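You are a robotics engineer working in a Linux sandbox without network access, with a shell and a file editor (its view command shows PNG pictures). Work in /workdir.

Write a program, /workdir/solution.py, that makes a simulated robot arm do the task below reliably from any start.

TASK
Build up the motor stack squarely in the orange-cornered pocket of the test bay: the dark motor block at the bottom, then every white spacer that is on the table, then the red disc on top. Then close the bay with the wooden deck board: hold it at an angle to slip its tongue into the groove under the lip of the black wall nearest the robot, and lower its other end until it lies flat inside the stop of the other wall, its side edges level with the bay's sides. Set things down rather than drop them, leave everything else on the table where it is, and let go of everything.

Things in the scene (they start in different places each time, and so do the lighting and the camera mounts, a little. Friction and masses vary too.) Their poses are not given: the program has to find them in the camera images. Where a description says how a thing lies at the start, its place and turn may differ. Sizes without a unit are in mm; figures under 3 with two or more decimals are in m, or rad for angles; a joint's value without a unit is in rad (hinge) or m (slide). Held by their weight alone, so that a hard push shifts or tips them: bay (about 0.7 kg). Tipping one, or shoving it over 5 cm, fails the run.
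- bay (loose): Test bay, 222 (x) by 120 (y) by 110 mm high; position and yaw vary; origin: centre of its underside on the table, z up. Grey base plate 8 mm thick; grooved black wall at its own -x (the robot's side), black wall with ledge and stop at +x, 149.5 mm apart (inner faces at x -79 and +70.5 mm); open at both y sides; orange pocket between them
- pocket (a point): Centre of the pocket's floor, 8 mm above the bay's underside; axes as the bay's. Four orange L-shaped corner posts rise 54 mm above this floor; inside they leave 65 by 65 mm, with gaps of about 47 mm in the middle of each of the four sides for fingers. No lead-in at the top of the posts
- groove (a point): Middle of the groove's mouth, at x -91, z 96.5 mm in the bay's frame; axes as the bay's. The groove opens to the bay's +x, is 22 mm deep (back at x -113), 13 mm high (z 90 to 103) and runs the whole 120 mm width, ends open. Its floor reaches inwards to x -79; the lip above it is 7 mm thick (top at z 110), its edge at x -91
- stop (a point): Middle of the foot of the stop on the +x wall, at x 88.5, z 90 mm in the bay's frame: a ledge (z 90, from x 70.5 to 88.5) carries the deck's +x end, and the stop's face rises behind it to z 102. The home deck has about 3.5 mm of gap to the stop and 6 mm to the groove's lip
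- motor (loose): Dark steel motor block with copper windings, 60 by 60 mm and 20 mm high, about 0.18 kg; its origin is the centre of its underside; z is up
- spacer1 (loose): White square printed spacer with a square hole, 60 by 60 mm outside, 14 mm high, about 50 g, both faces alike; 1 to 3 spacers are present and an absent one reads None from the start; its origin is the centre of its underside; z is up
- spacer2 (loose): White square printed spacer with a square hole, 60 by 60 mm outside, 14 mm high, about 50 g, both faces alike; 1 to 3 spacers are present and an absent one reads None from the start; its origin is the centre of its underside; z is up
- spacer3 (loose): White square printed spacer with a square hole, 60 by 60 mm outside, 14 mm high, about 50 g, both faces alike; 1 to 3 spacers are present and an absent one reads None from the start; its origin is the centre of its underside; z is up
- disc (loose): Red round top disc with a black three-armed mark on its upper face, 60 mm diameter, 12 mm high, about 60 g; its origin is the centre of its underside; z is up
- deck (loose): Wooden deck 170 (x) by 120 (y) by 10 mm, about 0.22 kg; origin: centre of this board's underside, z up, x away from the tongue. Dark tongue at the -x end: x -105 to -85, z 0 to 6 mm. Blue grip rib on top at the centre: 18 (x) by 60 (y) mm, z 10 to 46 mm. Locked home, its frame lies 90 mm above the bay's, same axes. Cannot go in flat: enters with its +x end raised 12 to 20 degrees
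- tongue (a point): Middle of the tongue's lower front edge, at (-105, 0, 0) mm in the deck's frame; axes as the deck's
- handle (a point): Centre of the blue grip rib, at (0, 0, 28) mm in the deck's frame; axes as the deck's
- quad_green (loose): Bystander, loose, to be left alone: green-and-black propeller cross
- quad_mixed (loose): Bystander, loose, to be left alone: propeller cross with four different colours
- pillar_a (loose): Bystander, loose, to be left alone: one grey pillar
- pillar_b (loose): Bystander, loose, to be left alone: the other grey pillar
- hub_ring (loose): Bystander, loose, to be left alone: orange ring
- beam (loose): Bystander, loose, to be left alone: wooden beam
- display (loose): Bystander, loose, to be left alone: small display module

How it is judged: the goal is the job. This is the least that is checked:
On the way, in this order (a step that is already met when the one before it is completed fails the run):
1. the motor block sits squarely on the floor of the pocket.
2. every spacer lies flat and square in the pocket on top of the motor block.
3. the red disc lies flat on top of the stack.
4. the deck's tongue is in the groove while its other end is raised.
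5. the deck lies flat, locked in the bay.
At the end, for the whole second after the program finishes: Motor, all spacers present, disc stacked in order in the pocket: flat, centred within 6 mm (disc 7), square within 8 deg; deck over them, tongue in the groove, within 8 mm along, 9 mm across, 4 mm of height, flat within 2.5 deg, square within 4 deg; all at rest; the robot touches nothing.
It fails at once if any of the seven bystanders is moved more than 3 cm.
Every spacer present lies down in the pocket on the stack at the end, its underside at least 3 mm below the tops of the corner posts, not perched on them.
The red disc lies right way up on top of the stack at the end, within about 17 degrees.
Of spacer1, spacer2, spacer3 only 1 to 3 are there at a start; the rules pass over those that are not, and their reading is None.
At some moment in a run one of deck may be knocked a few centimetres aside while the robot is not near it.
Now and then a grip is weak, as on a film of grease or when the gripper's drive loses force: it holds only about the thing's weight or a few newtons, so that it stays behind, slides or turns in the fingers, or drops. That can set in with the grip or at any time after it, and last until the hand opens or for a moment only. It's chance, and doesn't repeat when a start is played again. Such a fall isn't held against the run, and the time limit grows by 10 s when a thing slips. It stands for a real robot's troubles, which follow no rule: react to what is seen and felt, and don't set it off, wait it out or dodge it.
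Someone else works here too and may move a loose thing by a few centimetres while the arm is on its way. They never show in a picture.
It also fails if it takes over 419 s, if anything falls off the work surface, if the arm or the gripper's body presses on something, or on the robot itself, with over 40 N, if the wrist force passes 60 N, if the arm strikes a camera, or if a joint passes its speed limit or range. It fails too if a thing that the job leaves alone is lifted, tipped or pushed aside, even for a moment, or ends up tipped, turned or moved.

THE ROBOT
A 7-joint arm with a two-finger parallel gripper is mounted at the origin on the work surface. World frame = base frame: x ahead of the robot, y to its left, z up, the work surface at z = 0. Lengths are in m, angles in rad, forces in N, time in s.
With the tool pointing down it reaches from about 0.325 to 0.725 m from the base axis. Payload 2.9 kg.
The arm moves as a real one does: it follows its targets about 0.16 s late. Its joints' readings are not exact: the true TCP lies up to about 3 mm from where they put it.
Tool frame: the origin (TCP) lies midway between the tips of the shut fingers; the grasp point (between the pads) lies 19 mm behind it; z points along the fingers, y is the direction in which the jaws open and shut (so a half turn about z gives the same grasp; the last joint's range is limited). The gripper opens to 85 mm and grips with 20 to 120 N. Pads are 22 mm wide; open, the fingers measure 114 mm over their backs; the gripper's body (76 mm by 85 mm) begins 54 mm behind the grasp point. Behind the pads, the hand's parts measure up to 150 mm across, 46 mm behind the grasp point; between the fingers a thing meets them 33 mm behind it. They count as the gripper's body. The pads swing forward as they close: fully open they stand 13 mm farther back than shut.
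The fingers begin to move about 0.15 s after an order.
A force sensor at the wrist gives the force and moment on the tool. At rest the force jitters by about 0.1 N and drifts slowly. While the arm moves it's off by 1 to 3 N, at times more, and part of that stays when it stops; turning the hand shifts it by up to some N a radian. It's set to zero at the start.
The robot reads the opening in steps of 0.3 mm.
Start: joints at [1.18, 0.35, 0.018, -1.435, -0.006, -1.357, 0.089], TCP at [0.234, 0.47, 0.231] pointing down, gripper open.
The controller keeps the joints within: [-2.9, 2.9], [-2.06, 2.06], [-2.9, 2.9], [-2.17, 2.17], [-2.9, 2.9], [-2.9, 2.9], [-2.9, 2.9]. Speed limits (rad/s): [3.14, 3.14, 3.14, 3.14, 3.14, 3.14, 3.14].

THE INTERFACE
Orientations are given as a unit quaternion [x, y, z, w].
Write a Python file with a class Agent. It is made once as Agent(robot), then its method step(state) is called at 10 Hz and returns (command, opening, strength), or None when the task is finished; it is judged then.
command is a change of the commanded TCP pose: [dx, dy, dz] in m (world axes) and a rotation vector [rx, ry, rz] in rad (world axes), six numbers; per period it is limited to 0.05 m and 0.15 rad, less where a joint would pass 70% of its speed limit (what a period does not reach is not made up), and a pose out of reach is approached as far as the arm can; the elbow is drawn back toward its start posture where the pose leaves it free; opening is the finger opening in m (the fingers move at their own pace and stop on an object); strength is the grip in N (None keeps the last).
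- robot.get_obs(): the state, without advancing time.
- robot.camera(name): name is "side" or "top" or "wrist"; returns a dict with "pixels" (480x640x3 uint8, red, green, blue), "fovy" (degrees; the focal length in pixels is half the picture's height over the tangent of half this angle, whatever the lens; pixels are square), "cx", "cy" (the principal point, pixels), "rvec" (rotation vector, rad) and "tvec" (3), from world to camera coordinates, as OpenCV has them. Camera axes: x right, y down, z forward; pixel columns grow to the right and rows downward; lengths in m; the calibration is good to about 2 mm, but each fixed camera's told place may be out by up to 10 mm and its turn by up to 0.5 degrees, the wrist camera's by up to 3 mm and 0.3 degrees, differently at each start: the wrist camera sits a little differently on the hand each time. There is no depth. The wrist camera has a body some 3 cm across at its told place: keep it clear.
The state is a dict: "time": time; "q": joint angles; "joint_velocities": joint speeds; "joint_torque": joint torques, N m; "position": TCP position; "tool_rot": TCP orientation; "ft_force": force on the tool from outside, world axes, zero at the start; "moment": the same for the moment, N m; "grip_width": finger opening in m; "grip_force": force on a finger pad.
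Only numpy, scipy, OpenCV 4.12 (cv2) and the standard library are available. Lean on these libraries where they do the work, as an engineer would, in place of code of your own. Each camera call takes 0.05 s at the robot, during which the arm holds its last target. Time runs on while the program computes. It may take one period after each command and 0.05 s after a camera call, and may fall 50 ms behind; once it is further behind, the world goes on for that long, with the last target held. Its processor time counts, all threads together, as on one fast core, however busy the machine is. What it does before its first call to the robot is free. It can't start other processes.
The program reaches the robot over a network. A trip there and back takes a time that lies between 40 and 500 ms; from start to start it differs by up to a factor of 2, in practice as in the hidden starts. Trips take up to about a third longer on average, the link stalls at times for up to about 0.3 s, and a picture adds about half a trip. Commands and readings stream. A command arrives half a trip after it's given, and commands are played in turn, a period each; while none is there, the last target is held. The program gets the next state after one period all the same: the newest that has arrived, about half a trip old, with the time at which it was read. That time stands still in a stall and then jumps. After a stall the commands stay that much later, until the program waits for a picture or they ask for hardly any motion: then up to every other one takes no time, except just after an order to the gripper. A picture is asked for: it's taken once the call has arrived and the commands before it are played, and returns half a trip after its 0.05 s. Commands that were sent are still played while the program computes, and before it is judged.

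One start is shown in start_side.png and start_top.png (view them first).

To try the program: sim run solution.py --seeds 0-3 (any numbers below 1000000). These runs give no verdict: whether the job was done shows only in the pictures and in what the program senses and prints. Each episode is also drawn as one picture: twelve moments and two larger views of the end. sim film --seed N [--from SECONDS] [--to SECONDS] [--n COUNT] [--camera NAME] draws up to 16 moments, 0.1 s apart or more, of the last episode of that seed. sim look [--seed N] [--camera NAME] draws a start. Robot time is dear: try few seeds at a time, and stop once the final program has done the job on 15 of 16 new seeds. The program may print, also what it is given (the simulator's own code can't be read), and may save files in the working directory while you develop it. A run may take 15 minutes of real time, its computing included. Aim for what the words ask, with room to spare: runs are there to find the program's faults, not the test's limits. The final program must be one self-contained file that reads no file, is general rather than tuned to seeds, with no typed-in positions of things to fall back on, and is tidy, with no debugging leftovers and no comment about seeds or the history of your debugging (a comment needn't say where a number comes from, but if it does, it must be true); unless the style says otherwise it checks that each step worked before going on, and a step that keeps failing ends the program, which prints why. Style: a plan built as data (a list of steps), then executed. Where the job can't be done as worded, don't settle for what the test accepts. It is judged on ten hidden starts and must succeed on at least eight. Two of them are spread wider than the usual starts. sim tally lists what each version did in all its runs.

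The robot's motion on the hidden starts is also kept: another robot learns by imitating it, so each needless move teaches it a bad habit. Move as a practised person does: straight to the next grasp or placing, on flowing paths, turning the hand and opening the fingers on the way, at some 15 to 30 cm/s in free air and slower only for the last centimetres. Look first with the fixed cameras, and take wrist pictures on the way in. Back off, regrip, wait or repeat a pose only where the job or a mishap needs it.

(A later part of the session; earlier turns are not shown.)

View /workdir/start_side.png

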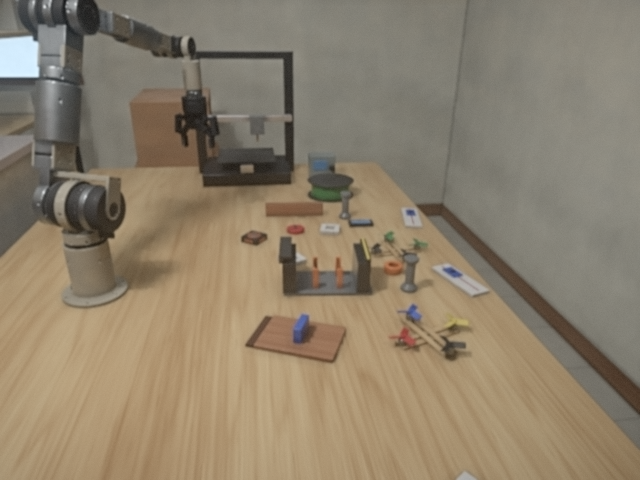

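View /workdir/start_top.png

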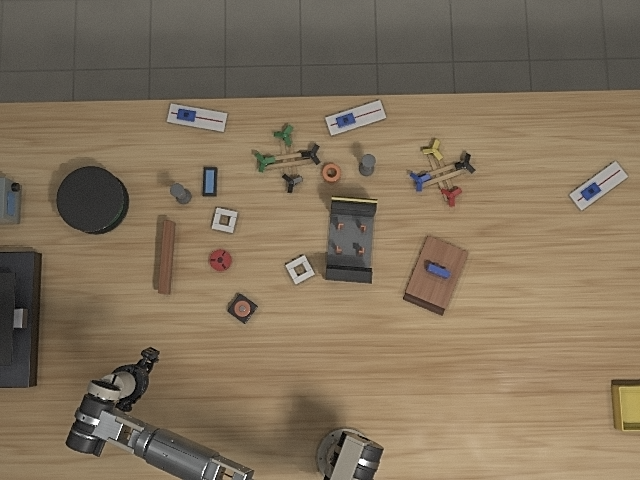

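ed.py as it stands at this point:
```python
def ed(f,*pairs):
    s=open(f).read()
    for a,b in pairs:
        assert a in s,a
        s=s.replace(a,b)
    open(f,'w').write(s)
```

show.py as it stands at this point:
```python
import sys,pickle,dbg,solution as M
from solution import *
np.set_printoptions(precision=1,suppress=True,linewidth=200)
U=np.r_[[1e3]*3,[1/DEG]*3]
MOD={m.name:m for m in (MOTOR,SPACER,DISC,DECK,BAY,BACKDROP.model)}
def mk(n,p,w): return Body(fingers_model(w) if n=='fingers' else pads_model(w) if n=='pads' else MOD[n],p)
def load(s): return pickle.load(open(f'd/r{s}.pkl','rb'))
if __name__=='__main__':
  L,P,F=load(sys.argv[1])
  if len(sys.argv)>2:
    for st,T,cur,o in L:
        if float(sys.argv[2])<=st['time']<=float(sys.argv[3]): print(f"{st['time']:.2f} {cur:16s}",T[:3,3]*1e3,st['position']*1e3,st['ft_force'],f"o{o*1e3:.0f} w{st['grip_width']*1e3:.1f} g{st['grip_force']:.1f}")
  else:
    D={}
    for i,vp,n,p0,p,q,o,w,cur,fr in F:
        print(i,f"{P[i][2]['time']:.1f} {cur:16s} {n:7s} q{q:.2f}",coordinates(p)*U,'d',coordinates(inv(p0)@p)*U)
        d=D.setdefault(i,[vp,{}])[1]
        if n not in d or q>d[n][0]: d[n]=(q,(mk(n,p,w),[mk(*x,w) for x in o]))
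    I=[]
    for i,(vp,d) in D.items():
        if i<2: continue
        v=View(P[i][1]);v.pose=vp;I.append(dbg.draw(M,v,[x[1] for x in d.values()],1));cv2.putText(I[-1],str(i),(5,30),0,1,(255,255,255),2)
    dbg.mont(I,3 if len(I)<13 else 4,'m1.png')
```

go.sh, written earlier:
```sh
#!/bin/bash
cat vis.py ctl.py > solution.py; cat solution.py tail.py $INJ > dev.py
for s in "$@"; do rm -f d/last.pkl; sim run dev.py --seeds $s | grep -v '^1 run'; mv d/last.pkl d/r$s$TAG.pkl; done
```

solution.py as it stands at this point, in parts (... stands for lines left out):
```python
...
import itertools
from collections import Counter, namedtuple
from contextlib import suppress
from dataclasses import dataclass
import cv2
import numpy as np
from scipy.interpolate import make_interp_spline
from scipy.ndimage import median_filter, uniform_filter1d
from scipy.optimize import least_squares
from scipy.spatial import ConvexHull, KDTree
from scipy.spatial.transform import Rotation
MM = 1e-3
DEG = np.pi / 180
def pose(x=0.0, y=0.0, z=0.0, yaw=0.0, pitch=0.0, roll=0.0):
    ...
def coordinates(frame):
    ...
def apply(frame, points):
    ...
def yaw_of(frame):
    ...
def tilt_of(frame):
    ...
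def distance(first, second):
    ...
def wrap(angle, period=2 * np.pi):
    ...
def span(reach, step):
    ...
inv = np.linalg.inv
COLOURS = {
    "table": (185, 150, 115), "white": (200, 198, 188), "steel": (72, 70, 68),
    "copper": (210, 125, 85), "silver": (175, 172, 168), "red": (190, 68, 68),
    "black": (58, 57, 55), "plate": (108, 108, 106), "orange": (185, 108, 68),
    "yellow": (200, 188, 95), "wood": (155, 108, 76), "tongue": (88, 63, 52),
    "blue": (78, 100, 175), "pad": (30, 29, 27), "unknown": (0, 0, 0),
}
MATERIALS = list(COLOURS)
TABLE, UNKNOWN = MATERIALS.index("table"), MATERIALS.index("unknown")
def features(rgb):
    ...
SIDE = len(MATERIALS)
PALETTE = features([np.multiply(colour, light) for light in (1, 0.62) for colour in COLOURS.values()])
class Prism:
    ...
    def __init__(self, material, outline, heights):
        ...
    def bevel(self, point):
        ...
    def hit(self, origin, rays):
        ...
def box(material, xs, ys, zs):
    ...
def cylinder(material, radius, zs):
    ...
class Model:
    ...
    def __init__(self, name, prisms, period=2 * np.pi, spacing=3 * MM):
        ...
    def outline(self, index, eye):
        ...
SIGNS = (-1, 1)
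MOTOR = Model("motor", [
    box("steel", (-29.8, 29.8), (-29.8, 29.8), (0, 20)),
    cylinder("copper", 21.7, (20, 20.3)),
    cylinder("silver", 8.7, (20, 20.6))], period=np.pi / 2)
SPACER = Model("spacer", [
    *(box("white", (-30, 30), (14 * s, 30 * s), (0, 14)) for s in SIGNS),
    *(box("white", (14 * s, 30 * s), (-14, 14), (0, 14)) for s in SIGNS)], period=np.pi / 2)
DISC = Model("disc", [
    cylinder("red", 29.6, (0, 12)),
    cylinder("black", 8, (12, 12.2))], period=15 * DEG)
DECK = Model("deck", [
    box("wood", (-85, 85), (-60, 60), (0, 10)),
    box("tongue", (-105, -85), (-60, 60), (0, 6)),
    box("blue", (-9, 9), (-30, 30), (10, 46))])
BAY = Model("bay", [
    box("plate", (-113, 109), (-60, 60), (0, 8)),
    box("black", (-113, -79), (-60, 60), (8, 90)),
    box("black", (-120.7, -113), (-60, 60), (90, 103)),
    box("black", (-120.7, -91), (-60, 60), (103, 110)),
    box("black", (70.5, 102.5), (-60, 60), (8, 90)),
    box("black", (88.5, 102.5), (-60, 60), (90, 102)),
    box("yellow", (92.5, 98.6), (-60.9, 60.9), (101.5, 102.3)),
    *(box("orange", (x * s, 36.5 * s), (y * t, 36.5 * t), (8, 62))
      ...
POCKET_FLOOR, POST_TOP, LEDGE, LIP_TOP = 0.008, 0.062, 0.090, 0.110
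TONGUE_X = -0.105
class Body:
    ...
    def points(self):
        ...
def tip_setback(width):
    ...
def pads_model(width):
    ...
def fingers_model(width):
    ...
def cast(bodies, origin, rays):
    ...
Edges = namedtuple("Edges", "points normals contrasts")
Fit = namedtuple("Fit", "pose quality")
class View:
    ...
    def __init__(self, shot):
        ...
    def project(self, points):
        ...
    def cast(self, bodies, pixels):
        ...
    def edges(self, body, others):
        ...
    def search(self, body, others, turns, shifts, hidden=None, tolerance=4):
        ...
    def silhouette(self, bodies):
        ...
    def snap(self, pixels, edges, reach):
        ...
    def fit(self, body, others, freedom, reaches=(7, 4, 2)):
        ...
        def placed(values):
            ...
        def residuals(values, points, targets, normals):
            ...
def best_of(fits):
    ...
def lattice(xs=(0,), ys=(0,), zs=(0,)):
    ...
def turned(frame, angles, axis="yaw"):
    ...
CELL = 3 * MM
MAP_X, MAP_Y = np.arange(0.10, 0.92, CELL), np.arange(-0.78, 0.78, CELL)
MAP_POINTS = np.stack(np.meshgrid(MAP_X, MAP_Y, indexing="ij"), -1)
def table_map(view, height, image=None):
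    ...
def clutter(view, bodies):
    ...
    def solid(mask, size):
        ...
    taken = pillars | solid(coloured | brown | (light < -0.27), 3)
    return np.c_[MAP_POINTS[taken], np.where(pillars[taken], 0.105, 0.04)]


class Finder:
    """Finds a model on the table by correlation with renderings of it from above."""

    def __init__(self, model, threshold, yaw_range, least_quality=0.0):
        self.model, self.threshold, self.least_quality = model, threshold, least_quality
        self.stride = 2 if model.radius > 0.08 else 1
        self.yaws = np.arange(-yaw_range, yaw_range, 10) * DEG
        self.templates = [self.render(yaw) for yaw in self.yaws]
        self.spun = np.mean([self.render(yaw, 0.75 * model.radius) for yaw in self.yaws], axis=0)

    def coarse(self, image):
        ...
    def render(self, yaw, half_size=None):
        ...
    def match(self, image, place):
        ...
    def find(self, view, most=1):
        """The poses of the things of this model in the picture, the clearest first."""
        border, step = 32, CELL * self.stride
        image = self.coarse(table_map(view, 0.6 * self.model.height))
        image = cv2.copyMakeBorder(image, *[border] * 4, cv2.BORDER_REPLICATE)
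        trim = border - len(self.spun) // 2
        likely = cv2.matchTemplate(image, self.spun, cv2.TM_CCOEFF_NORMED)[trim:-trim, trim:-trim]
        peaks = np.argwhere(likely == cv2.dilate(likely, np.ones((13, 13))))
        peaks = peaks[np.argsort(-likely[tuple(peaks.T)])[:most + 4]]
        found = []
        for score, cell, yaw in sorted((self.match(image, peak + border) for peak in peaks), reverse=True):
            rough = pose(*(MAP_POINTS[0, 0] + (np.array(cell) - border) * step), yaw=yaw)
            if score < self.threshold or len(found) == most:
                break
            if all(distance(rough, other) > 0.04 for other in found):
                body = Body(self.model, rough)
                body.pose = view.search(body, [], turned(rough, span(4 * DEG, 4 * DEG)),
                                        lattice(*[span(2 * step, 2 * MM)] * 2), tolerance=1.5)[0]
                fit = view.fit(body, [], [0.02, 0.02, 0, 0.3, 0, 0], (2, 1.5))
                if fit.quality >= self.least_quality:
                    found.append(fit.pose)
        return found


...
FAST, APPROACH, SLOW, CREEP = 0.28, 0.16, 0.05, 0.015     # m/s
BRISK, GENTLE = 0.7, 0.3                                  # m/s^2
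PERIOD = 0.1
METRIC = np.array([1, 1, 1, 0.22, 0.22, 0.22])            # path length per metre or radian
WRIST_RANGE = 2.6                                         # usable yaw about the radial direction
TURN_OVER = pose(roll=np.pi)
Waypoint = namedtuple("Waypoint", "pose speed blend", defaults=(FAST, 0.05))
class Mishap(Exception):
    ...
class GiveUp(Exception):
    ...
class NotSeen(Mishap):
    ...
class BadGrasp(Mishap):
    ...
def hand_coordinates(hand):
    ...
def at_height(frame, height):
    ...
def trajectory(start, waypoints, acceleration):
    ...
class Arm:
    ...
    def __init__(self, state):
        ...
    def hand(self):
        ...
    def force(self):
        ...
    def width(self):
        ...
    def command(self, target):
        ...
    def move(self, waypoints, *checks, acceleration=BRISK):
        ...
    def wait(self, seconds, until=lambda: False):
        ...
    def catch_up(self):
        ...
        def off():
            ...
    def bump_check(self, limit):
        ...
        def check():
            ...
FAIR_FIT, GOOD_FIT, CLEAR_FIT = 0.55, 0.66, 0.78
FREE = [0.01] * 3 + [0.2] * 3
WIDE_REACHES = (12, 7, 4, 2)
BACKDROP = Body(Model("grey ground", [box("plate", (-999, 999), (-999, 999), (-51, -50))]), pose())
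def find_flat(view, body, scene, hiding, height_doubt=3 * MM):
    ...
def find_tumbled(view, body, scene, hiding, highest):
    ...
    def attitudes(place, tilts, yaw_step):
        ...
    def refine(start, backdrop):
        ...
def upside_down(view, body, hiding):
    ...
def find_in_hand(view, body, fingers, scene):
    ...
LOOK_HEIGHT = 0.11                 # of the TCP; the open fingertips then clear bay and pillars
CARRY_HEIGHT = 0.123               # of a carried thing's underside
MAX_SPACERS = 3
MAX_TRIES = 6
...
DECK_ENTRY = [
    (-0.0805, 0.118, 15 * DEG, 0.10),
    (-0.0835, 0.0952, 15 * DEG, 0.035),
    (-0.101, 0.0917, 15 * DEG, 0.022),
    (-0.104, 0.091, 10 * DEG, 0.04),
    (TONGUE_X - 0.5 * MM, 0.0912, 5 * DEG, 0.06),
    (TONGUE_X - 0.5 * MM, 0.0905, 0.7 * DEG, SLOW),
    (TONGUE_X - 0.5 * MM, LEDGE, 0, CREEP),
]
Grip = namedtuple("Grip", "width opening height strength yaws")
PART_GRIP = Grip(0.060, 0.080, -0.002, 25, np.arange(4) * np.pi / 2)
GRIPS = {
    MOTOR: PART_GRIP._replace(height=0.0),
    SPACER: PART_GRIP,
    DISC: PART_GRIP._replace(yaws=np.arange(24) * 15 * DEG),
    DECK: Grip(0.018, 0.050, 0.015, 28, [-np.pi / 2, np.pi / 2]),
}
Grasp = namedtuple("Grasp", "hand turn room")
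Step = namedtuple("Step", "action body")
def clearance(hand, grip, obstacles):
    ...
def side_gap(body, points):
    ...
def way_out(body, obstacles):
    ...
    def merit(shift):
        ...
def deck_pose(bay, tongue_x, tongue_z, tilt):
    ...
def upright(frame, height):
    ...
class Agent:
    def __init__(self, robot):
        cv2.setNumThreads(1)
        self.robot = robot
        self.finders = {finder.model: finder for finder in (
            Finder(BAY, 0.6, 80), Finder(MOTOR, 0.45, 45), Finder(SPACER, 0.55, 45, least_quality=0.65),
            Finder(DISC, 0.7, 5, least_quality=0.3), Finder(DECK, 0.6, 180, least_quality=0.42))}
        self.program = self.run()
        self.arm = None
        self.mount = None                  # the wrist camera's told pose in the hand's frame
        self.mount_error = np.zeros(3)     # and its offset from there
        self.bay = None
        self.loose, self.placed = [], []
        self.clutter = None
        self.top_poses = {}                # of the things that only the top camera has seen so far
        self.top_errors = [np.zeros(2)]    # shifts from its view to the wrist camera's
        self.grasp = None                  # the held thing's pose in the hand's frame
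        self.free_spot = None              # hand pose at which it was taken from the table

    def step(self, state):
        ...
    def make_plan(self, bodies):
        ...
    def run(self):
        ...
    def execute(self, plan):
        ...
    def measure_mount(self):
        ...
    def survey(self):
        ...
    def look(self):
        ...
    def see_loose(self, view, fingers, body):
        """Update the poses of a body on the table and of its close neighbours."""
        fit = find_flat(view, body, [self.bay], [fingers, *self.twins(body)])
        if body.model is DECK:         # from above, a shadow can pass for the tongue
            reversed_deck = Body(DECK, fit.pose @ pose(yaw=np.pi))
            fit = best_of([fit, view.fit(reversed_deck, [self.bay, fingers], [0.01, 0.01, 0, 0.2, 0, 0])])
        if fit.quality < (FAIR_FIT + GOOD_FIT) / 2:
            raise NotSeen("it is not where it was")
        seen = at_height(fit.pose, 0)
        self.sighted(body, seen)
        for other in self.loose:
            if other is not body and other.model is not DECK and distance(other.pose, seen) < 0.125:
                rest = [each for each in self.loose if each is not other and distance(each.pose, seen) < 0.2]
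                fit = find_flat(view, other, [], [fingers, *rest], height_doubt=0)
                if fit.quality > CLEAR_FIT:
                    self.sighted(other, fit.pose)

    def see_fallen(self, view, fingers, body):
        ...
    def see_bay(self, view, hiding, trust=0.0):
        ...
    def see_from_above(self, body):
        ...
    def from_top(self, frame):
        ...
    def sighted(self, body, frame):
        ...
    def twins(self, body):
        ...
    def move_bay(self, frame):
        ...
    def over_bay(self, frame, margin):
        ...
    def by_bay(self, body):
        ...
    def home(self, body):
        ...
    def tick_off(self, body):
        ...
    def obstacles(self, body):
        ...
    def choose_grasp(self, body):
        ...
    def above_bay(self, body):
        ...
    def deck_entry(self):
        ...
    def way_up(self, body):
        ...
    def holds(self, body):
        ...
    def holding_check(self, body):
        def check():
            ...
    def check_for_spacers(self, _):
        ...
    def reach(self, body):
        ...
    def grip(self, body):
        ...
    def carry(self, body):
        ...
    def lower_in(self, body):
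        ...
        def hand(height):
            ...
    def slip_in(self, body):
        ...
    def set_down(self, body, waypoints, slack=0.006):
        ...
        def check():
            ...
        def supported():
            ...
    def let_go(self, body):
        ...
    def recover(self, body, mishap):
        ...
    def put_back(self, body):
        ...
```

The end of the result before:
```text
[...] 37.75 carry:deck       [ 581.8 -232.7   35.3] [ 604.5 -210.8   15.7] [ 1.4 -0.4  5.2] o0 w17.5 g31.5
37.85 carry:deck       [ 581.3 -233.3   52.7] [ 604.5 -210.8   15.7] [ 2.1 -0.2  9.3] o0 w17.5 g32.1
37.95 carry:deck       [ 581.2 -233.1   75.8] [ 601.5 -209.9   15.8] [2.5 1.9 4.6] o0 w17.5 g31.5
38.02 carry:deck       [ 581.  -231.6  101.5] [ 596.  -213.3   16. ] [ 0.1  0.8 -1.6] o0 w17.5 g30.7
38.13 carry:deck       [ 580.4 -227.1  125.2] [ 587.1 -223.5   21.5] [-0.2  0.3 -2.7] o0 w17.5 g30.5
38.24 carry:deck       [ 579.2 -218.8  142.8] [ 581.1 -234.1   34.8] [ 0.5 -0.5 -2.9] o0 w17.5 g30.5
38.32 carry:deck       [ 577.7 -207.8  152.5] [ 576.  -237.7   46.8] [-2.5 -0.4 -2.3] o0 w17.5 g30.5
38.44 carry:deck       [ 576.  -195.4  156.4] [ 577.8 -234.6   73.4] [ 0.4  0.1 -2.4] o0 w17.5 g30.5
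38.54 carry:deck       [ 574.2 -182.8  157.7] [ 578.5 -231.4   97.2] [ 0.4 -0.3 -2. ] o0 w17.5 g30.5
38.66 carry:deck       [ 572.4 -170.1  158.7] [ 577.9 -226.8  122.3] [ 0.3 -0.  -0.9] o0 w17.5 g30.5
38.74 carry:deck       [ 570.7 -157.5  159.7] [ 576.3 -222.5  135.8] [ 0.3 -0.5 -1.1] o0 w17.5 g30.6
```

```bash
cd /workdir; python3 - <<'E'
from ed import ed
ed('ctl.py',('''            reversed_deck = Body(DECK, fit.pose @ pose(yaw=np.pi))
            fit = best_of([fit, view.fit(reversed_deck, [self.bay, fingers], [0.01, 0.01, 0, 0.2, 0, 0])])
''','''            reverse = view.fit(Body(DECK, fit.pose @ pose(yaw=np.pi)), [self.bay, fingers], [0.01, 0.01, 0, 0.2, 0, 0])
            if reverse.quality > fit.quality + 0.05:
                fit = reverse
'''))
E
cat vis.py ctl.py > solution.py; md5sum solution.py; sim run solution.py --seeds 2000-2007 | cut -c1-230
```

```text
72c5133c8cb7b8d046c55e7087140c93  solution.py
seed 2000: ran (86.79 s, 4.1 s of it while the program computed)
  peaks (forces smoothed over 0.04 s; joint_speed as a share of its limit): {'wrist_N': 27.39, 'joint_speed': 0.23}; upsets: ['motor was moved 18 mm at 3.0 s', 'deck knocked at 23.1 s']
  printed:
    Mishap at 9.7 s in carry (motor): it is not seen where it was gripped
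    Mishap at 62.2 s in carry (deck): it is not seen where it was gripped
    Done: the stack is built and the deck is home.
seed 2001: ran (61.73 s, 1.83 s of it while the program computed)
  peaks (forces smoothed over 0.04 s; joint_speed as a share of its limit): {'wrist_N': 22.64, 'joint_speed': 0.4}
  printed:
    Done: the stack is built and the deck is home.
seed 2002: ran (57.98 s, 1.62 s of it while the program computed)
  peaks (forces smoothed over 0.04 s; joint_speed as a share of its limit): {'wrist_N': 17.47, 'joint_speed': 0.31}
  printed:
    Done: the stack is built and the deck is home.
seed 2003: ran (84.64 s, 3.71 s of it while the program computed)
  peaks (forces smoothed over 0.04 s; joint_speed as a share of its limit): {'wrist_N': 37.8, 'joint_speed': 0.29}
  printed:
    Mishap at 31.2 s in carry (spacer): it slipped out of the fingers
    Mishap at 60.7 s in carry (deck): it is not seen where it was gripped
    Done: the stack is built and the deck is home.
seed 2004: ran (72.58 s, 3.48 s of it while the program computed)
  peaks (forces smoothed over 0.04 s; joint_speed as a share of its limit): {'wrist_N': 20.51, 'joint_speed': 0.34}; upsets: ['motor was moved 35 mm at 2.5 s', 'deck knocked at 52.6 s']
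  printed:
    Done: the stack is built and the deck is home.
seed 2005: ran (4.85 s, 0.78 s of it while the program computed)
  peaks (forces smoothed over 0.04 s; joint_speed as a share of its limit): {'wrist_N': 1.59, 'joint_speed': 0.11}
  printed:
    Stopped: the top camera shows no deck
seed 2006: ran (66.81 s, 2.98 s of it while the program computed)
  peaks (forces smoothed over 0.04 s; joint_speed as a share of its limit): {'wrist_N': 19.94, 'joint_speed': 0.36}; upsets: ['motor was moved 24 mm at 2.6 s', 'deck knocked at 22.6 s']
  printed:
    Done: the stack is built and the deck is home.
seed 2007: ran (64.13 s, 4.72 s of it while the program computed)
  peaks (forces smoothed over 0.04 s; joint_speed as a share of its limit): {'wrist_N': 14.99, 'joint_speed': 0.42}; upsets: ['motor was moved 34 mm at 2.6 s', 'deck knocked at 39.1 s']
  printed:
    Mishap at 48.2 s in carry (deck): it slipped out of the fingers
    Done: the stack is built and the deck is home.
seed 2000 drawn, picture: /workdir/pics/film_40_2000.png
seed 2001 drawn, picture: /workdir/pics/film_40_2001.png
seed 2002 drawn, picture: /workdir/pics/film_40_2002.png
seed 2003 drawn, picture: /workdir/pics/film_40_2003.png
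seed 2004 drawn, picture: /workdir/pics/film_40_2004.png
seed 2005 drawn, picture: /workdir/pics/film_40_2005.png
seed 2006 drawn, picture: /workdir/pics/film_40_2006.png
seed 2007 drawn, picture: /workdir/pics/film_40_2007.png
8 run
```

```bash
cd /workdir; for a in "2000 7 9.7" "2000 59 62.2" "2003 57.5 60.7"; do set -- $a; sim film --seed $1 --from $2 --to $3 --n 4 --camera wrist; done | cut -d' ' -f2 > fl.txt; python3 -c "
import cv2,numpy as np
I=[cv2.imread(f.strip()) for f in open('fl.txt')];print([i.shape for i in I]);cv2.imwrite('m1.png',np.vstack(I))"
for s in 2005 $(seq 48 199); do f=$(sim look --seed $s --camera top | cut -d' ' -f2); mv $f tops/$s.png; done
cat > t8.py <<'E'
from show import *
from multiprocessing import Pool
S=pickle.load(open('d/start_56543.pkl','rb'));a=Agent(None)
def one(s):
    v=View({**S['top'],'pixels':cv2.imread(f'tops/{s}.png')[...,::-1]});R={}
    for m,f in a.finders.items():
        sc=[];qs=[]
        f.match=lambda *x:(sc.append(Finder.match(f,*x)),sc[-1])[1]
        v.fit=lambda *x:(qs.append(View.fit(v,*x)),qs[-1])[1]
        r=f.find(v,3 if m is SPACER else 1);R[m.name]=([coordinates(p)[[0,1,3]].round(2).tolist() for p in r],sorted([round(x[0],2) for x in sc],reverse=True)[:5],[round(float(q.quality),2) for q in qs])
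    return s,R
with Pool(4) as p: A=p.map(one,[2005,*range(200)])
for n in A[0][1]:
    print(n);P=np.array([x for s,R in A for x in R[n][0]]);print(' range',P.min(0).tolist(),P.max(0).tolist())
    for s,R in A:
        if not R[n][0] or len(R[n][2])!=len(R[n][0]):print('  odd',s,R[n])
    B=[(s,R[n]) for s,R in A if R[n][0]]
    print(' lowest',sorted((r[1][len(r[0])-1],s) for s,r in B)[:5],'runner-up',sorted((r[1][len(r[0])],s) for s,r in B)[-4:],'q',sorted((r[2][-1] if n!='spacer' else min(r[2]),s) for s,r in B)[:5],'margin',sorted((round(r[1][len(r[0])-1]-r[1][len(r[0])],2),s) for s,r in B)[:4])
E
OMP_NUM_THREADS=1 python3 t8.py
```

View /workdir/m1.png

```text
[(900, 1200, 3), (900, 1200, 3), (900, 1200, 3)]
bay
 range [0.5, -0.18, -0.22] [0.65, 0.11, 0.2]
 lowest [(0.69, 79), (0.72, 80), (0.73, 20), (0.73, 149), (0.74, 9)] runner-up [(0.68, 151), (0.69, 3), (0.69, 105), (0.69, 172)] q [(0.7, 34), (0.7, 42), (0.71, 197), (0.72, 199), (0.73, 173)] margin [(0.07, 20), (0.07, 71), (0.07, 105), (0.07, 174)]
motor
 range [0.31, 0.09, -1.03] [0.69, 0.48, 0.63]
 lowest [(0.51, 74), (0.57, 99), (0.57, 132), (0.59, 91), (0.59, 123)] runner-up [(0.32, 128), (0.32, 195), (0.33, 39), (0.33, 166)] q [(0.79, 177), (0.84, 138), (0.86, 53), (0.9, 72), (0.9, 146)] margin [(0.23, 74), (0.27, 132), (0.28, 91), (0.3, 99)]
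spacer
 range [0.28, 0.07, -0.87] [0.71, 0.48, 0.7]
 lowest [(0.71, 22), (0.73, 28), (0.73, 130), (0.73, 171), (0.74, 44)] runner-up [(0.49, 70), (0.49, 76), (0.49, 98), (0.49, 196)] q [(0.96, 10), (0.97, 13), (0.97, 67), (0.97, 94), (0.97, 177)] margin [(0.25, 22), (0.28, 77), (0.29, 91), (0.3, 23)]
disc
 range [0.27, 0.08, -0.21] [0.72, 0.47, 0.06]
 lowest [(0.81, 151), (0.81, 171), (0.82, 106), (0.84, 2), (0.85, 53)] runner-up [(0.75, 70), (0.76, 58), (0.76, 153), (0.77, 45)] q [(0.84, 129), (0.87, 118), (0.89, 69), (0.89, 101), (0.9, 11)] margin [(0.12, 151), (0.13, 45), (0.14, 158), (0.15, 58)]
deck
 range [0.34, -0.49, -3.13] [0.63, -0.21, 3.11]
  odd 2005 ([], [0.6, 0.6, 0.49, 0.44, 0.33], [])
  odd 143 ([[0.55, -0.37, -1.08]], [0.61, 0.6, 0.5, 0.47, 0.42], [0.32, 0.94])
 lowest [(0.61, 143), (0.61, 149), (0.68, 147), (0.69, 60), (0.69, 124)] runner-up [(0.67, 58), (0.67, 139), (0.68, 46), (0.71, 10)] q [(0.68, 173), (0.71, 154), (0.78, 50), (0.78, 167), (0.8, 47)] margin [(0.01, 143), (0.04, 147), (0.07, 30), (0.07, 58)]
```

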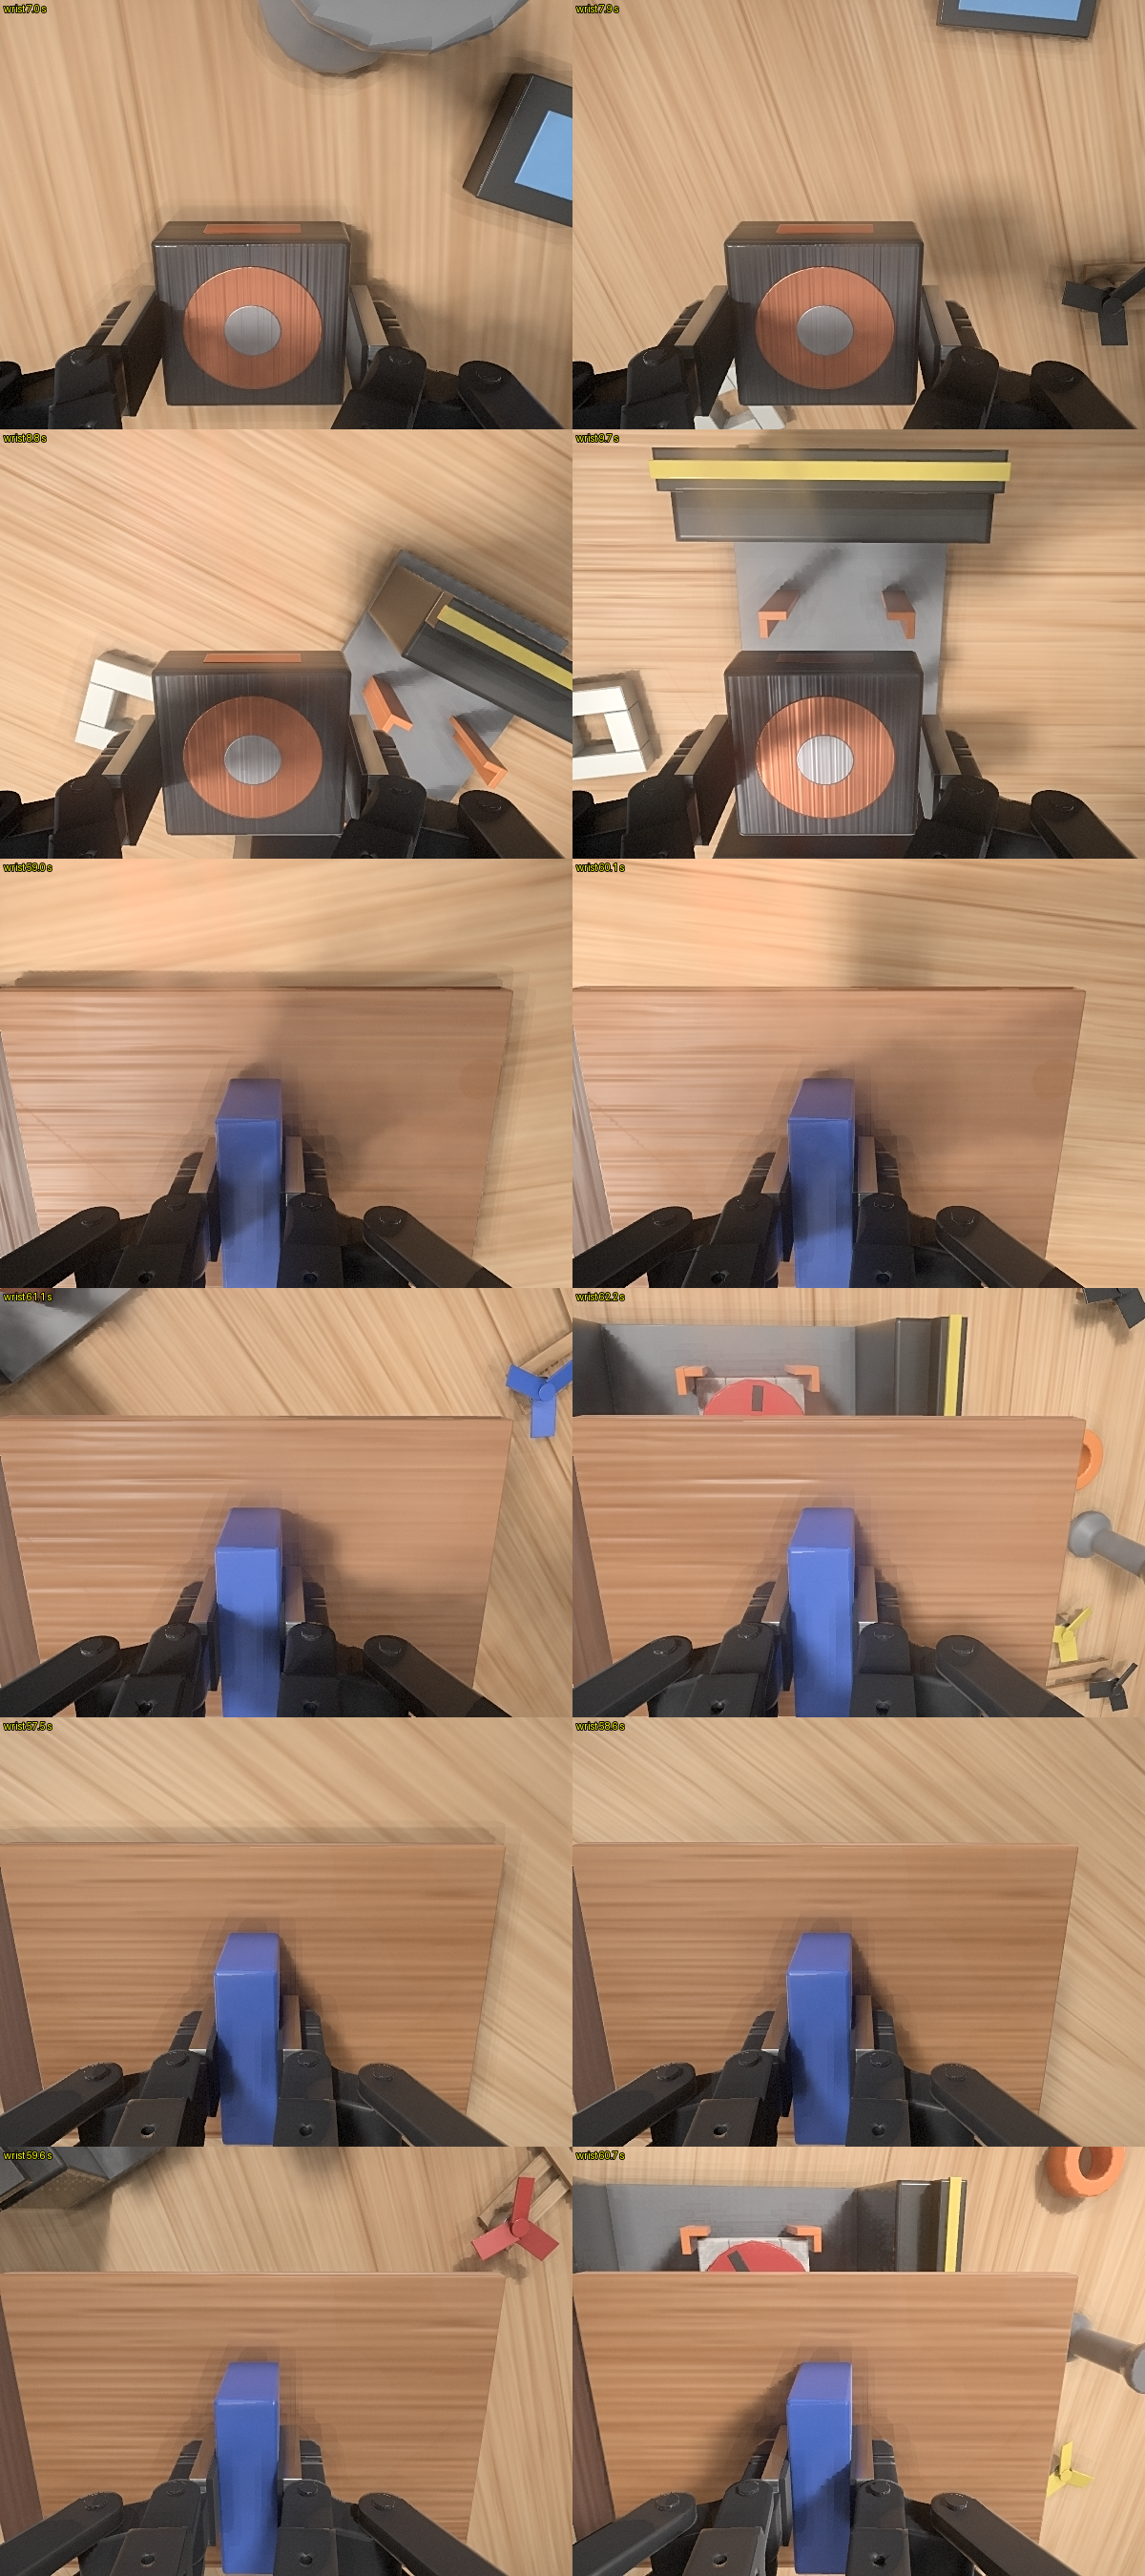

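```bash
cd /workdir; python3 - <<'E'
from ed import ed
s=open('ctl.py').read()
a=s.index('            Finder(BAY');b=s.index('        self.program =')
open('ctl.py','w').write(s[:a]+'''            Finder(BAY, 0.5, 80), Finder(MOTOR, 0.36, 45), Finder(SPACER, 0.56, 45),
            Finder(DISC, 0.62, 5), Finder(DECK, 0.42, 180))}
'''+s[b:])
ed('vis.py',(', least_quality=0.0):','):'),('self.model, self.threshold, self.least_quality = model, threshold, least_quality','self.model, self.threshold = model, threshold'),('>= self.least_quality','> 0.6'))
E
cat vis.py ctl.py > solution.py
sed 's/f.find(v,3 if m is SPACER else 1)/f.find(v,3)/; /^for n in A/,$d' t8.py > t9.py; cat >> t9.py <<'E'
for n in('bay','motor','disc','deck'):
    print(n,'best',sorted((max(R[n][2]),s) for s,R in A)[:4],'2nd',sorted((sorted(R[n][2]+[0])[-2],s) for s,R in A)[-4:])
E
OMP_NUM_THREADS=1 python3 t9.py; ./go.sh 2000 2003 | cut -c1-200; python3 forces.py 2000 2003 | cut -c1-250; for s in 2000 2003; do python3 show.py $s | grep -E "carry"; done
```

```text
bay best [(0.7, 34), (0.7, 42), (0.71, 197), (0.72, 199)] 2nd [(0.33, 66), (0.33, 146), (0.33, 170), (0.38, 47)]
motor best [(0.79, 177), (0.84, 138), (0.86, 53), (0.9, 72)] 2nd [(0, 197), (0, 198), (0, 199), (0, 2005)]
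disc best [(0.84, 129), (0.87, 118), (0.89, 69), (0.9, 11)] 2nd [(0.94, 16), (0.94, 132), (0.95, 66), (0.95, 188)]
deck best [(0.68, 173), (0.71, 154), (0.78, 50), (0.78, 167)] 2nd [(0.48, 128), (0.48, 189), (0.49, 69), (0.53, 154)]
seed 2000: ran (70.95 s, 4.29 s of it while the program computed)
  peaks (forces smoothed over 0.04 s; joint_speed as a share of its limit): {'wrist_N': 26.95, 'joint_speed': 0.23}; upsets: ['motor was moved 18 mm at 3.0 s', 'deck knocked at 23.1 s']
  printed:
    Mishap at 9.8 s in carry (motor): it is not seen where it was gripped
    Done: the stack is built and the deck is home.
seed 2000 drawn, picture: /workdir/pics/film_41_2000.png
seed 2003: ran (70.03 s, 4.11 s of it while the program computed)
  peaks (forces smoothed over 0.04 s; joint_speed as a share of its limit): {'wrist_N': 20.96, 'joint_speed': 0.3}
  printed:
    Mishap at 31.4 s in carry (spacer): it slipped out of the fingers
    Done: the stack is built and the deck is home.
seed 2003 drawn, picture: /workdir/pics/film_42_2003.png
seed 2000
 lower_in:motor   2.7s creep0 dF [0.6 0.4 1. ] err [ 0.2 -0.9  1.7] z 8.4 Fz 12.6
 lower_in:spacer  2.4s creep0 dF [0.6 0.5 1.4] err [ 0.2 -0.9  1.3] z 28.0 Fz 4.8
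 lower_in:disc    2.1s creep0 dF [0.7 0.5 0.5] err [ 0.2 -0.9  1.2] z 41.9 Fz 5.3
 slip_in:deck     3.8s creep0 dF [2.  2.6 7.7] err [-1.7 -0.3  3.7] z 92.4 Fz 9.9
  Q rea.mot=0.91 car.bay=0.62 car.mot=0.85 let.mot=0.79 rea.spa=0.82 car.spa=0.81 let.spa=0.86 rea.dis=0.90 car.dis=0.90 let.dis=0.92 rea.dec=0.79 car.dec=0.74 let.bay=0.61 let.dec=0.78
  inhand [[-0.8, 0.3, -1.8, 0.1], [-1.2, 0.3, -1.0, 0.0], [0.1, 0.3, -0.4, 0.5], [2.4, 0.1, -0.1, 0.2], [-0.3, -0.5, -1.1, -0.0]]
  end [[0.3, -0.8, -1.2, 1.2, -1.3], [0.4, -0.7, -0.2, 0.1, 0.4], [0.5, -0.7, 0.2, 0.1, 0.4], [-0.1, -0.5, 0.0, 0.3, 0.0], [-1.8, 1.0, -1.1, 0.1, -0.1]]
  tongue 81/108.7/15 82/102.5/15 84/97.4/15 89/93.5/15 93/92.4/15 96/92.4/15 102/92.3/14 104/92.2/12 105/92.1/10 106/92.0/8 107/92.0/5 107/91.9/3
seed 2003
 lower_in:motor   2.6s creep0 dF [1.1 0.8 0.9] err [ 0.5 -0.9  1.7] z 8.4 Fz 7.0
 lower_in:spacer  2.3s creep0 dF [0.6 0.4 0.5] err [ 0.2 -0.9  1.3] z 28.0 Fz 4.1
   weak carry:spacer 30.9 31.3
 lower_in:spacer  2.0s creep0 dF [0.6 0.7 0.5] err [ 0.2 -0.9  1.8] z 42.5 Fz 9.3
   weak carry:disc 48.2 48.2
 lower_in:disc    1.8s creep0 dF [0.4 0.6 0.9] err [ 0.3 -1.   1.5] z 61.5 Fz 6.8
 slip_in:deck     3.9s creep0 dF [0.7 0.9 0.7] err [ 0.3 -0.8  1.6] z 90.3 Fz 6.0
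  Q rea.mot=0.89 car.bay=0.75 car.mot=0.95 let.mot=0.93 rea.spa=0.87 car.spa=0.82 let.spa=0.79 rea.dis=0.98 car.dis=0.94 let.dis=0.96 rea.dec=0.68 car.dec=0.73 let.bay=0.71 let.dec=0.95
  inhand [[0.3, 0.2, -1.5, -1.4], [0.7, 0.3, -0.3, 0.8], [-0.1, 0.3, -0.4, 0.7], [0.1, 0.1, -5.3, 0.5], [-0.3, -1.2, -1.0, 0.0]]
  end [[-0.2, -0.8, -1.7, -1.4, -1.4], [0.1, -1.0, -0.8, 0.2, 0.3], [0.5, -0.9, 0.1, 0.2, -0.0], [0.1, -0.6, 0.1, 0.8, 0.2], [-0.4, -0.2, 0.0, 0.1, 0.0], [0.4, -0.5, -1.0, -0.0, -0.0]]
  tongue 80/110.8/15 83/102.4/15 86/96.8/15 90/93.4/15 95/91.2/15 98/91.6/15 103/91.6/14 103/91.6/12 104/91.2/10 105/91.1/8 105/91.0/5 105/90.7/2 105/90.0/1
3 9.8 carry:motor      bay     q0.92 [520.   14.4   0.2  -0.5   0.    0. ] d [ 0.1 -0.7  0.2 -0.5  0.   0. ]
3 9.8 carry:motor      bay     q0.90 [520.   14.4   0.   -0.5   0.    0. ] d [-2.5 -3.9  0.   4.5  0.   0. ]
3 9.8 carry:motor      motor   q0.55 [530.7  18.1 123.5   1.7   0.1  -0.1] d [0.6 0.2 0.  0.9 0.  0. ]
3 9.8 carry:motor      motor   q0.85 [529.3  18.2 121.7   0.8   0.2  -0.1] d [-0.8  0.3 -1.8 -0.   0.1 -0. ]
5 25.5 carry:motor      bay     q0.66 [520.2  14.4  -0.5  -0.5   0.    0. ] d [ 0.2 -0.  -0.5 -0.   0.   0. ]
5 25.5 carry:motor      bay     q0.66 [520.2  14.4  -0.6  -0.4   0.    0. ] d [ 0.4  3.  -0.6 -4.9  0.   0. ]
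5 25.5 carry:motor      bay     q0.66 [520.2  14.4  -0.5  -0.5   0.    0. ] d [ 0.2 -0.  -0.5 -0.   0.   0. ]
5 25.5 carry:motor      bay     q0.18 [586.6  11.3  -1.9  -4.9   0.    0. ] d [ 0.6 -0.  -1.9  0.6  0.   0. ]
5 25.5 carry:motor      motor   q0.69 [520.6  13.9 123.9   0.    0.1  -0.2] d [-0.5  0.2 -0.   0.2  0.   0. ]
5 25.5 carry:motor      motor   q0.85 [519.9  14.  122.9  -0.2   0.1  -0.2] d [-1.2  0.3 -1.   0.   0.   0. ]
8 36.9 carry:spacer     bay     q0.69 [519.9  14.5  -0.2  -0.6   0.    0. ] d [-0.3  0.1 -0.2 -0.1  0.   0. ]
8 36.9 carry:spacer     bay     q0.29 [522.3  16.4   2.4  -3.6   0.    0. ] d [-0.8 -1.1  2.4  1.8  0.   0. ]
8 36.9 carry:spacer     bay     q0.69 [519.9  14.5  -0.2  -0.6   0.    0. ] d [-0.3  0.1 -0.2 -0.1  0.   0. ]
8 36.9 carry:spacer     bay     q0.29 [522.3  16.4   2.4  -3.6   0.    0. ] d [-0.8 -1.1  2.4  1.8  0.   0. ]
8 36.9 carry:spacer     spacer  q0.81 [518.6  17.3 124.2  -0.3  -0.   -0.1] d [0.3 0.2 0.  0.2 0.  0. ]
8 36.9 carry:spacer     spacer  q0.81 [518.4  17.3 123.8  -0.3   0.4  -0.1] d [ 0.1  0.3 -0.4  0.2  0.5 -0. ]
12 49.4 carry:disc       bay     q0.60 [520.4  14.3   0.8  -0.5   0.    0. ] d [ 0.5 -0.2  0.8  0.1  0.   0. ]
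12 49.4 carry:disc       bay     q0.62 [520.5  14.5   0.8  -0.7   0.    0. ] d [ 0.8 -2.9  0.8  4.8  0.   0. ]
12 49.4 carry:disc       bay     q0.60 [520.4  14.3   0.8  -0.5   0.    0. ] d [ 0.5 -0.2  0.8  0.1  0.   0. ]
12 49.4 carry:disc       bay     q0.62 [520.5  14.5   0.8  -0.7   0.    0. ] d [ 0.8 -2.9  0.8  4.8  0.   0. ]
12 49.4 carry:disc       disc    q0.90 [518.3  16.1 124.2   0.5  -0.1  -0.1] d [ 2.4  0.1 -0.   1.1  0.   0. ]
12 49.4 carry:disc       disc    q0.88 [518.2  16.2 124.1   0.3   0.1  -0.1] d [ 2.4  0.1 -0.1  0.9  0.2  0. ]
15 63.1 carry:deck       bay     q0.84 [519.3  15.9   0.   -0.7   0.    0. ] d [-1.1  1.4  0.  -0.   0.   0. ]
15 63.1 carry:deck       bay     q0.86 [519.3  15.9   0.   -0.7   0.    0. ] d [-1.2 -1.5  0.  -5.   0.   0. ]
15 63.1 carry:deck       deck    q0.63 [540.  -24.5 160.4  -1.5 -14.8  -0.2] d [-0.3 -0.4  0.  -0.1  0.   0. ]
15 63.1 carry:deck       deck    q0.74 [540.2 -24.6 159.3  -1.5 -14.8   0.2] d [-0.3 -0.5 -1.1 -0.  -0.   0.4]
3 9.3 carry:motor      bay     q0.75 [502.3 -85.9  -2.6  10.6   0.    0. ] d [ 0.6  0.4 -2.6 -0.9  0.   0. ]
3 9.3 carry:motor      bay     q0.38 [503.9 -84.3  -2.1   8.4   0.    0. ] d [-1.  -0.8 -2.1  1.9  0.   0. ]
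3 9.3 carry:motor      bay     q0.75 [502.3 -85.9  -2.6  10.6   0.    0. ] d [ 0.6  0.4 -2.6 -0.9  0.   0. ]
3 9.3 carry:motor      bay     q0.22 [564.8 -69.3  -3.5  19.2   0.    0. ] d [-0.2 -0.8 -3.5 -2.3  0.   0. ]
3 9.3 carry:motor      motor   q0.69 [502.  -78.9 123.6  12.7   0.2  -0.1] d [ 0.9 -0.   0.   0.9  0.   0. ]
3 9.3 carry:motor      motor   q0.95 [501.3 -78.9 122.1  11.7  -1.2  -0.1] d [ 0.3  0.2 -1.5 -0.1 -1.4 -0. ]
6 22.0 carry:spacer     bay     q0.81 [502.4 -85.8  -1.2  10.6   0.    0. ] d [ 0.1  0.1 -1.2  0.   0.   0. ]
6 22.0 carry:spacer     bay     q0.66 [503.2 -86.1  -1.   11.4   0.    0. ] d [-2.1  0.4 -1.  -4.3  0.   0. ]
6 22.0 carry:spacer     spacer  q0.87 [499.5 -83.  124.3  10.3  -0.1  -0.1] d [1.  0.2 0.  0.2 0.  0. ]
6 22.0 carry:spacer     spacer  q0.86 [499.2 -83.  124.   10.2   0.7  -0.1] d [ 0.7  0.3 -0.3  0.1  0.8  0. ]
10 38.1 carry:spacer     bay     q0.95 [502.2 -85.6  -0.9  10.7   0.    0. ] d [-0.1  0.2 -0.9  0.1  0.   0. ]
10 38.1 carry:spacer     bay     q0.37 [504.  -84.2   1.2   8.2   0.    0. ] d [-1.5 -1.3  1.2  2.6  0.   0. ]
10 38.1 carry:spacer     spacer  q0.79 [504.3 -80.  123.6  11.1   0.1  -0.1] d [0.3 0.3 0.  0.1 0.  0. ]
10 38.1 carry:spacer     spacer  q0.82 [504.  -80.  123.2  11.1   0.8  -0.1] d [-0.1  0.3 -0.4  0.1  0.7  0. ]
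14 49.0 carry:disc       bay     q0.76 [502.3 -85.8   0.2  10.6   0.    0. ] d [ 0.1 -0.3  0.2 -0.1  0.   0. ]
14 49.0 carry:disc       bay     q0.37 [504.5 -86.8   0.1  13.1   0.    0. ] d [-0.2  2.   0.1 -2.6  0.   0. ]
14 49.0 carry:disc       bay     q0.76 [502.3 -85.8   0.2  10.6   0.    0. ] d [ 0.1 -0.3  0.2 -0.1  0.   0. ]
14 49.0 carry:disc       bay     q0.11 [552.6 -64.2  -1.7  35.9   0.    0. ] d [-0.2  0.6 -1.7  0.2  0.   0. ]
14 49.0 carry:disc       disc    q0.53 [504.  -82.2 124.8  10.3   0.1  -0.1] d [ 3.1 -0.4  0.  -0.4  0.   0. ]
14 49.0 carry:disc       disc    q0.94 [501.  -82.3 119.5  10.8   0.6  -0.1] d [ 0.1  0.1 -5.3  0.1  0.5 -0. ]
17 61.5 carry:deck       bay     q0.78 [503.7 -86.1   0.   10.7   0.    0. ] d [-1.6  0.   0.   0.   0.   0. ]
17 61.5 carry:deck       bay     q0.72 [503.9 -86.1   0.   10.8   0.    0. ] d [-2.3 -2.7  0.  -4.9  0.   0. ]
17 61.5 carry:deck       bay     q0.78 [503.7 -86.1   0.   10.7   0.    0. ] d [-1.6  0.   0.   0.   0.   0. ]
17 61.5 carry:deck       bay     q0.72 [503.9 -86.1   0.   10.8   0.    0. ] d [-2.3 -2.7  0.  -4.9  0.   0. ]
17 61.5 carry:deck       deck    q0.63 [ 528.5 -121.9  160.    10.   -14.8   -0.1] d [-0.2 -1.2 -0.  -0.1  0.  -0. ]
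17 61.5 carry:deck       deck    q0.73 [ 528.7 -121.9  159.1    9.9  -14.8    0.2] d [-0.3 -1.2 -1.  -0.1  0.   0.3]
```

```bash
cd /workdir; python3 show.py 2000 62.3 68.2 | cut -c1-110
```

```text
62.33 slip_in:deck     [536.9 -19.9 175. ] [525.1 -82.8 172.9] [ 0.4 -0.2 -0.5] o0 w17.5 g24.6
63.34 slip_in:deck     [536.9 -18.2 174.3] [536.7 -21.4 175.5] [ 0.7 -0.5 -1.6] o0 w17.5 g24.6
63.42 slip_in:deck     [536.9 -14.2 172.7] [536.7 -21.4 175.5] [ 0.6 -0.3 -1.7] o0 w17.5 g24.6
63.52 slip_in:deck     [536.8  -7.7 170. ] [536.8 -21.3 175.4] [ 0.5 -0.3 -1.7] o0 w17.5 g24.6
63.64 slip_in:deck     [536.7   0.3 166.6] [536.7 -21.3 175.4] [ 0.6 -0.3 -1.8] o0 w17.5 g24.6
63.73 slip_in:deck     [536.4   7.9 162.4] [536.5 -21.2 175.4] [ 0.6 -0.2 -1.6] o0 w17.5 g24.6
63.84 slip_in:deck     [536.   13.1 157.7] [536.2 -20.5 175.5] [ 0.8 -0.3 -1.8] o0 w17.5 g24.6
63.93 slip_in:deck     [535.5  15.6 153. ] [536.4 -19.3 175.2] [ 0.5 -0.6 -1.7] o0 w17.5 g24.6
64.03 slip_in:deck     [535.   16.3 148.9] [537.1 -16.8 173.8] [ 0.3 -0.8 -1.9] o0 w17.5 g24.6
64.09 slip_in:deck     [534.6  16.5 145.3] [537.6 -15.  172.8] [ 0.4 -0.7 -2.1] o0 w17.5 g24.6
64.21 slip_in:deck     [533.9  16.5 142.1] [538.2  -6.8 169.5] [ 0.9 -0.1 -1.4] o0 w17.5 g24.6
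64.31 slip_in:deck     [532.7  16.5 139.4] [537.9   5.  164.6] [ 0.8  0.1 -2. ] o0 w17.5 g24.6
64.43 slip_in:deck     [530.9  16.5 137.6] [536.9  18.2 159.4] [ 0.5  2.3 -1. ] o0 w17.5 g24.4
64.50 slip_in:deck     [528.8  16.5 136.6] [536.5  17.8 156.7] [ 0.4 -0.9 -1.8] o0 w17.5 g29.5
64.63 slip_in:deck     [526.7  16.5 136.1] [535.6  16.8 151.1] [ 0.5 -0.6 -1.6] o0 w17.5 g29.5
64.72 slip_in:deck     [524.6  16.6 135.6] [535.2  16.4 148. ] [ 0.8 -0.9 -1.3] o0 w17.5 g29.5
64.81 slip_in:deck     [522.5  16.6 135.2] [534.6  15.7 144.9] [ 0.6 -0.5 -1.6] o0 w17.5 g29.5
64.92 slip_in:deck     [520.3  16.6 134.7] [533.6  14.9 141.6] [ 0.8 -0.4 -2.3] o0 w17.5 g29.6
65.00 slip_in:deck     [518.3  16.7 133.9] [532.5  14.7 139.8] [ 0.7 -0.3 -1.8] o0 w17.5 g29.6
65.10 slip_in:deck     [516.8  16.7 132.6] [530.6  15.  137.9] [ 0.7 -0.4 -2.1] o0 w17.5 g29.6
65.22 slip_in:deck     [516.2  16.7 131. ] [528.   15.3 135.6] [ 0.8 -0.  -1.6] o0 w17.5 g29.6
65.32 slip_in:deck     [516.2  16.7 129.3] [526.6  15.6 134.7] [2.2 0.  3. ] o0 w17.5 g30.2
65.44 slip_in:deck     [516.2  16.7 127.6] [524.1  15.7 134.7] [ 1.9 -0.2  3.9] o0 w17.5 g30.3
65.50 slip_in:deck     [516.3  16.7 125.8] [522.7  15.7 134.7] [ 2.1 -0.1  4.1] o0 w17.5 g30.3
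65.58 slip_in:deck     [516.5  16.7 123.7] [521.1  15.8 134.6] [ 1.7 -0.1  4.5] o0 w17.5 g30.4
65.72 slip_in:deck     [516.7  16.7 121.5] [518.8  16.  134.1] [ 2.5 -0.1  5.1] o0 w17.5 g30.5
65.84 slip_in:deck     [517.   16.7 119.1] [515.4  15.9 132.6] [2.3 0.4 5.2] o0 w17.5 g30.7
65.92 slip_in:deck     [517.3  16.7 116.7] [515.1  15.8 131.5] [2.4 0.1 5.6] o0 w17.5 g30.6
66.03 slip_in:deck     [517.7  16.7 114.3] [515.   15.8 129.9] [1.9 0.4 5.3] o0 w17.5 g30.7
66.12 slip_in:deck     [518.   16.7 112.1] [515.   15.8 128.3] [2.  0.2 5.9] o0 w17.5 g30.7
66.23 slip_in:deck     [518.4  16.6 109.9] [515.   16.  126.2] [ 2.3 -0.2  5.4] o0 w17.5 g30.7
66.32 slip_in:deck     [518.7  16.6 107.9] [515.1  16.4 124.4] [ 2.4 -0.6  5.5] o0 w17.5 g30.8
66.42 slip_in:deck     [518.9  16.6 106.3] [515.3  16.7 122.1] [ 2.6 -0.4  5.7] o0 w17.5 g30.8
66.47 slip_in:deck     [519.1  16.6 105.1] [515.5  16.8 120.8] [2.  0.3 5.5] o0 w17.5 g30.8
66.64 slip_in:deck     [519.1  16.6 104.5] [516.   16.5 116.9] [2.2 0.2 5.8] o0 w17.5 g30.9
66.74 slip_in:deck     [519.1  16.6 104.2] [516.2  16.2 114.6] [1.8 0.6 6. ] o0 w17.5 g30.9
66.82 slip_in:deck     [519.1  16.6 104.2] [516.5  16.1 113.1] [2.3 0.8 6.5] o0 w17.5 g31.1
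66.87 slip_in:deck     [519.1  16.6 104.2] [516.7  16.  112. ] [2.1 0.9 6.3] o0 w17.5 g31.3
67.03 let_go:deck      [519.1  16.6 104.2] [517.2  16.  109.3] [2.5 0.8 7.3] o50 w17.5 g32.3
67.13 let_go:deck      [519.1  16.6 104.2] [517.5  16.4 107.9] [2.2 0.4 8.2] o50 w17.5 g33.2
67.23 let_go:deck      [519.1  16.6 104.2] [517.5  16.7 107.1] [-0.4  1.1 10. ] o50 w17.5 g31.6
67.33 let_go:deck      [519.1  16.6 104.8] [517.4  16.8 107.1] [-2.6  2.  13.5] o50 w17.5 g32.0
67.42 let_go:deck      [519.1  16.6 106.7] [517.4  16.8 107.1] [-3.1  2.1 14.1] o50 w17.5 g32.1
67.53 let_go:deck      [519.1  16.6 110.9] [517.6  16.6 107. ] [-2.7  1.8 14. ] o50 w17.5 g32.0
67.64 let_go:deck      [519.1  16.6 117.7] [517.4  16.4 105.5] [ 0.4 -0.4 -0.8] o50 w24.7 g0.0
67.73 let_go:deck      [519.1  16.6 127.5] [517.   15.5 104.6] [ 0.5 -0.3 -0. ] o50 w38.3 g0.0
67.80 let_go:deck      [519.1  16.6 140. ] [517.1  15.4 104.2] [ 0.2 -0.1 -0.2] o50 w48.1 g0.0
67.88 let_go:deck      [519.1  16.6 154.2] [518.1  15.6 104.5] [0.7 0.1 0.1] o50 w49.9 g0.0
67.98 let_go:deck      [519.1  16.6 168.4] [518.5  15.6 105.4] [ 0.6 -0.2  0.2] o50 w49.9 g0.0
68.13 let_go:deck      [519.1  16.6 180.9] [518.5  15.7 107.8] [ 0.4 -0.3  0.2] o50 w49.9 g0.0
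```

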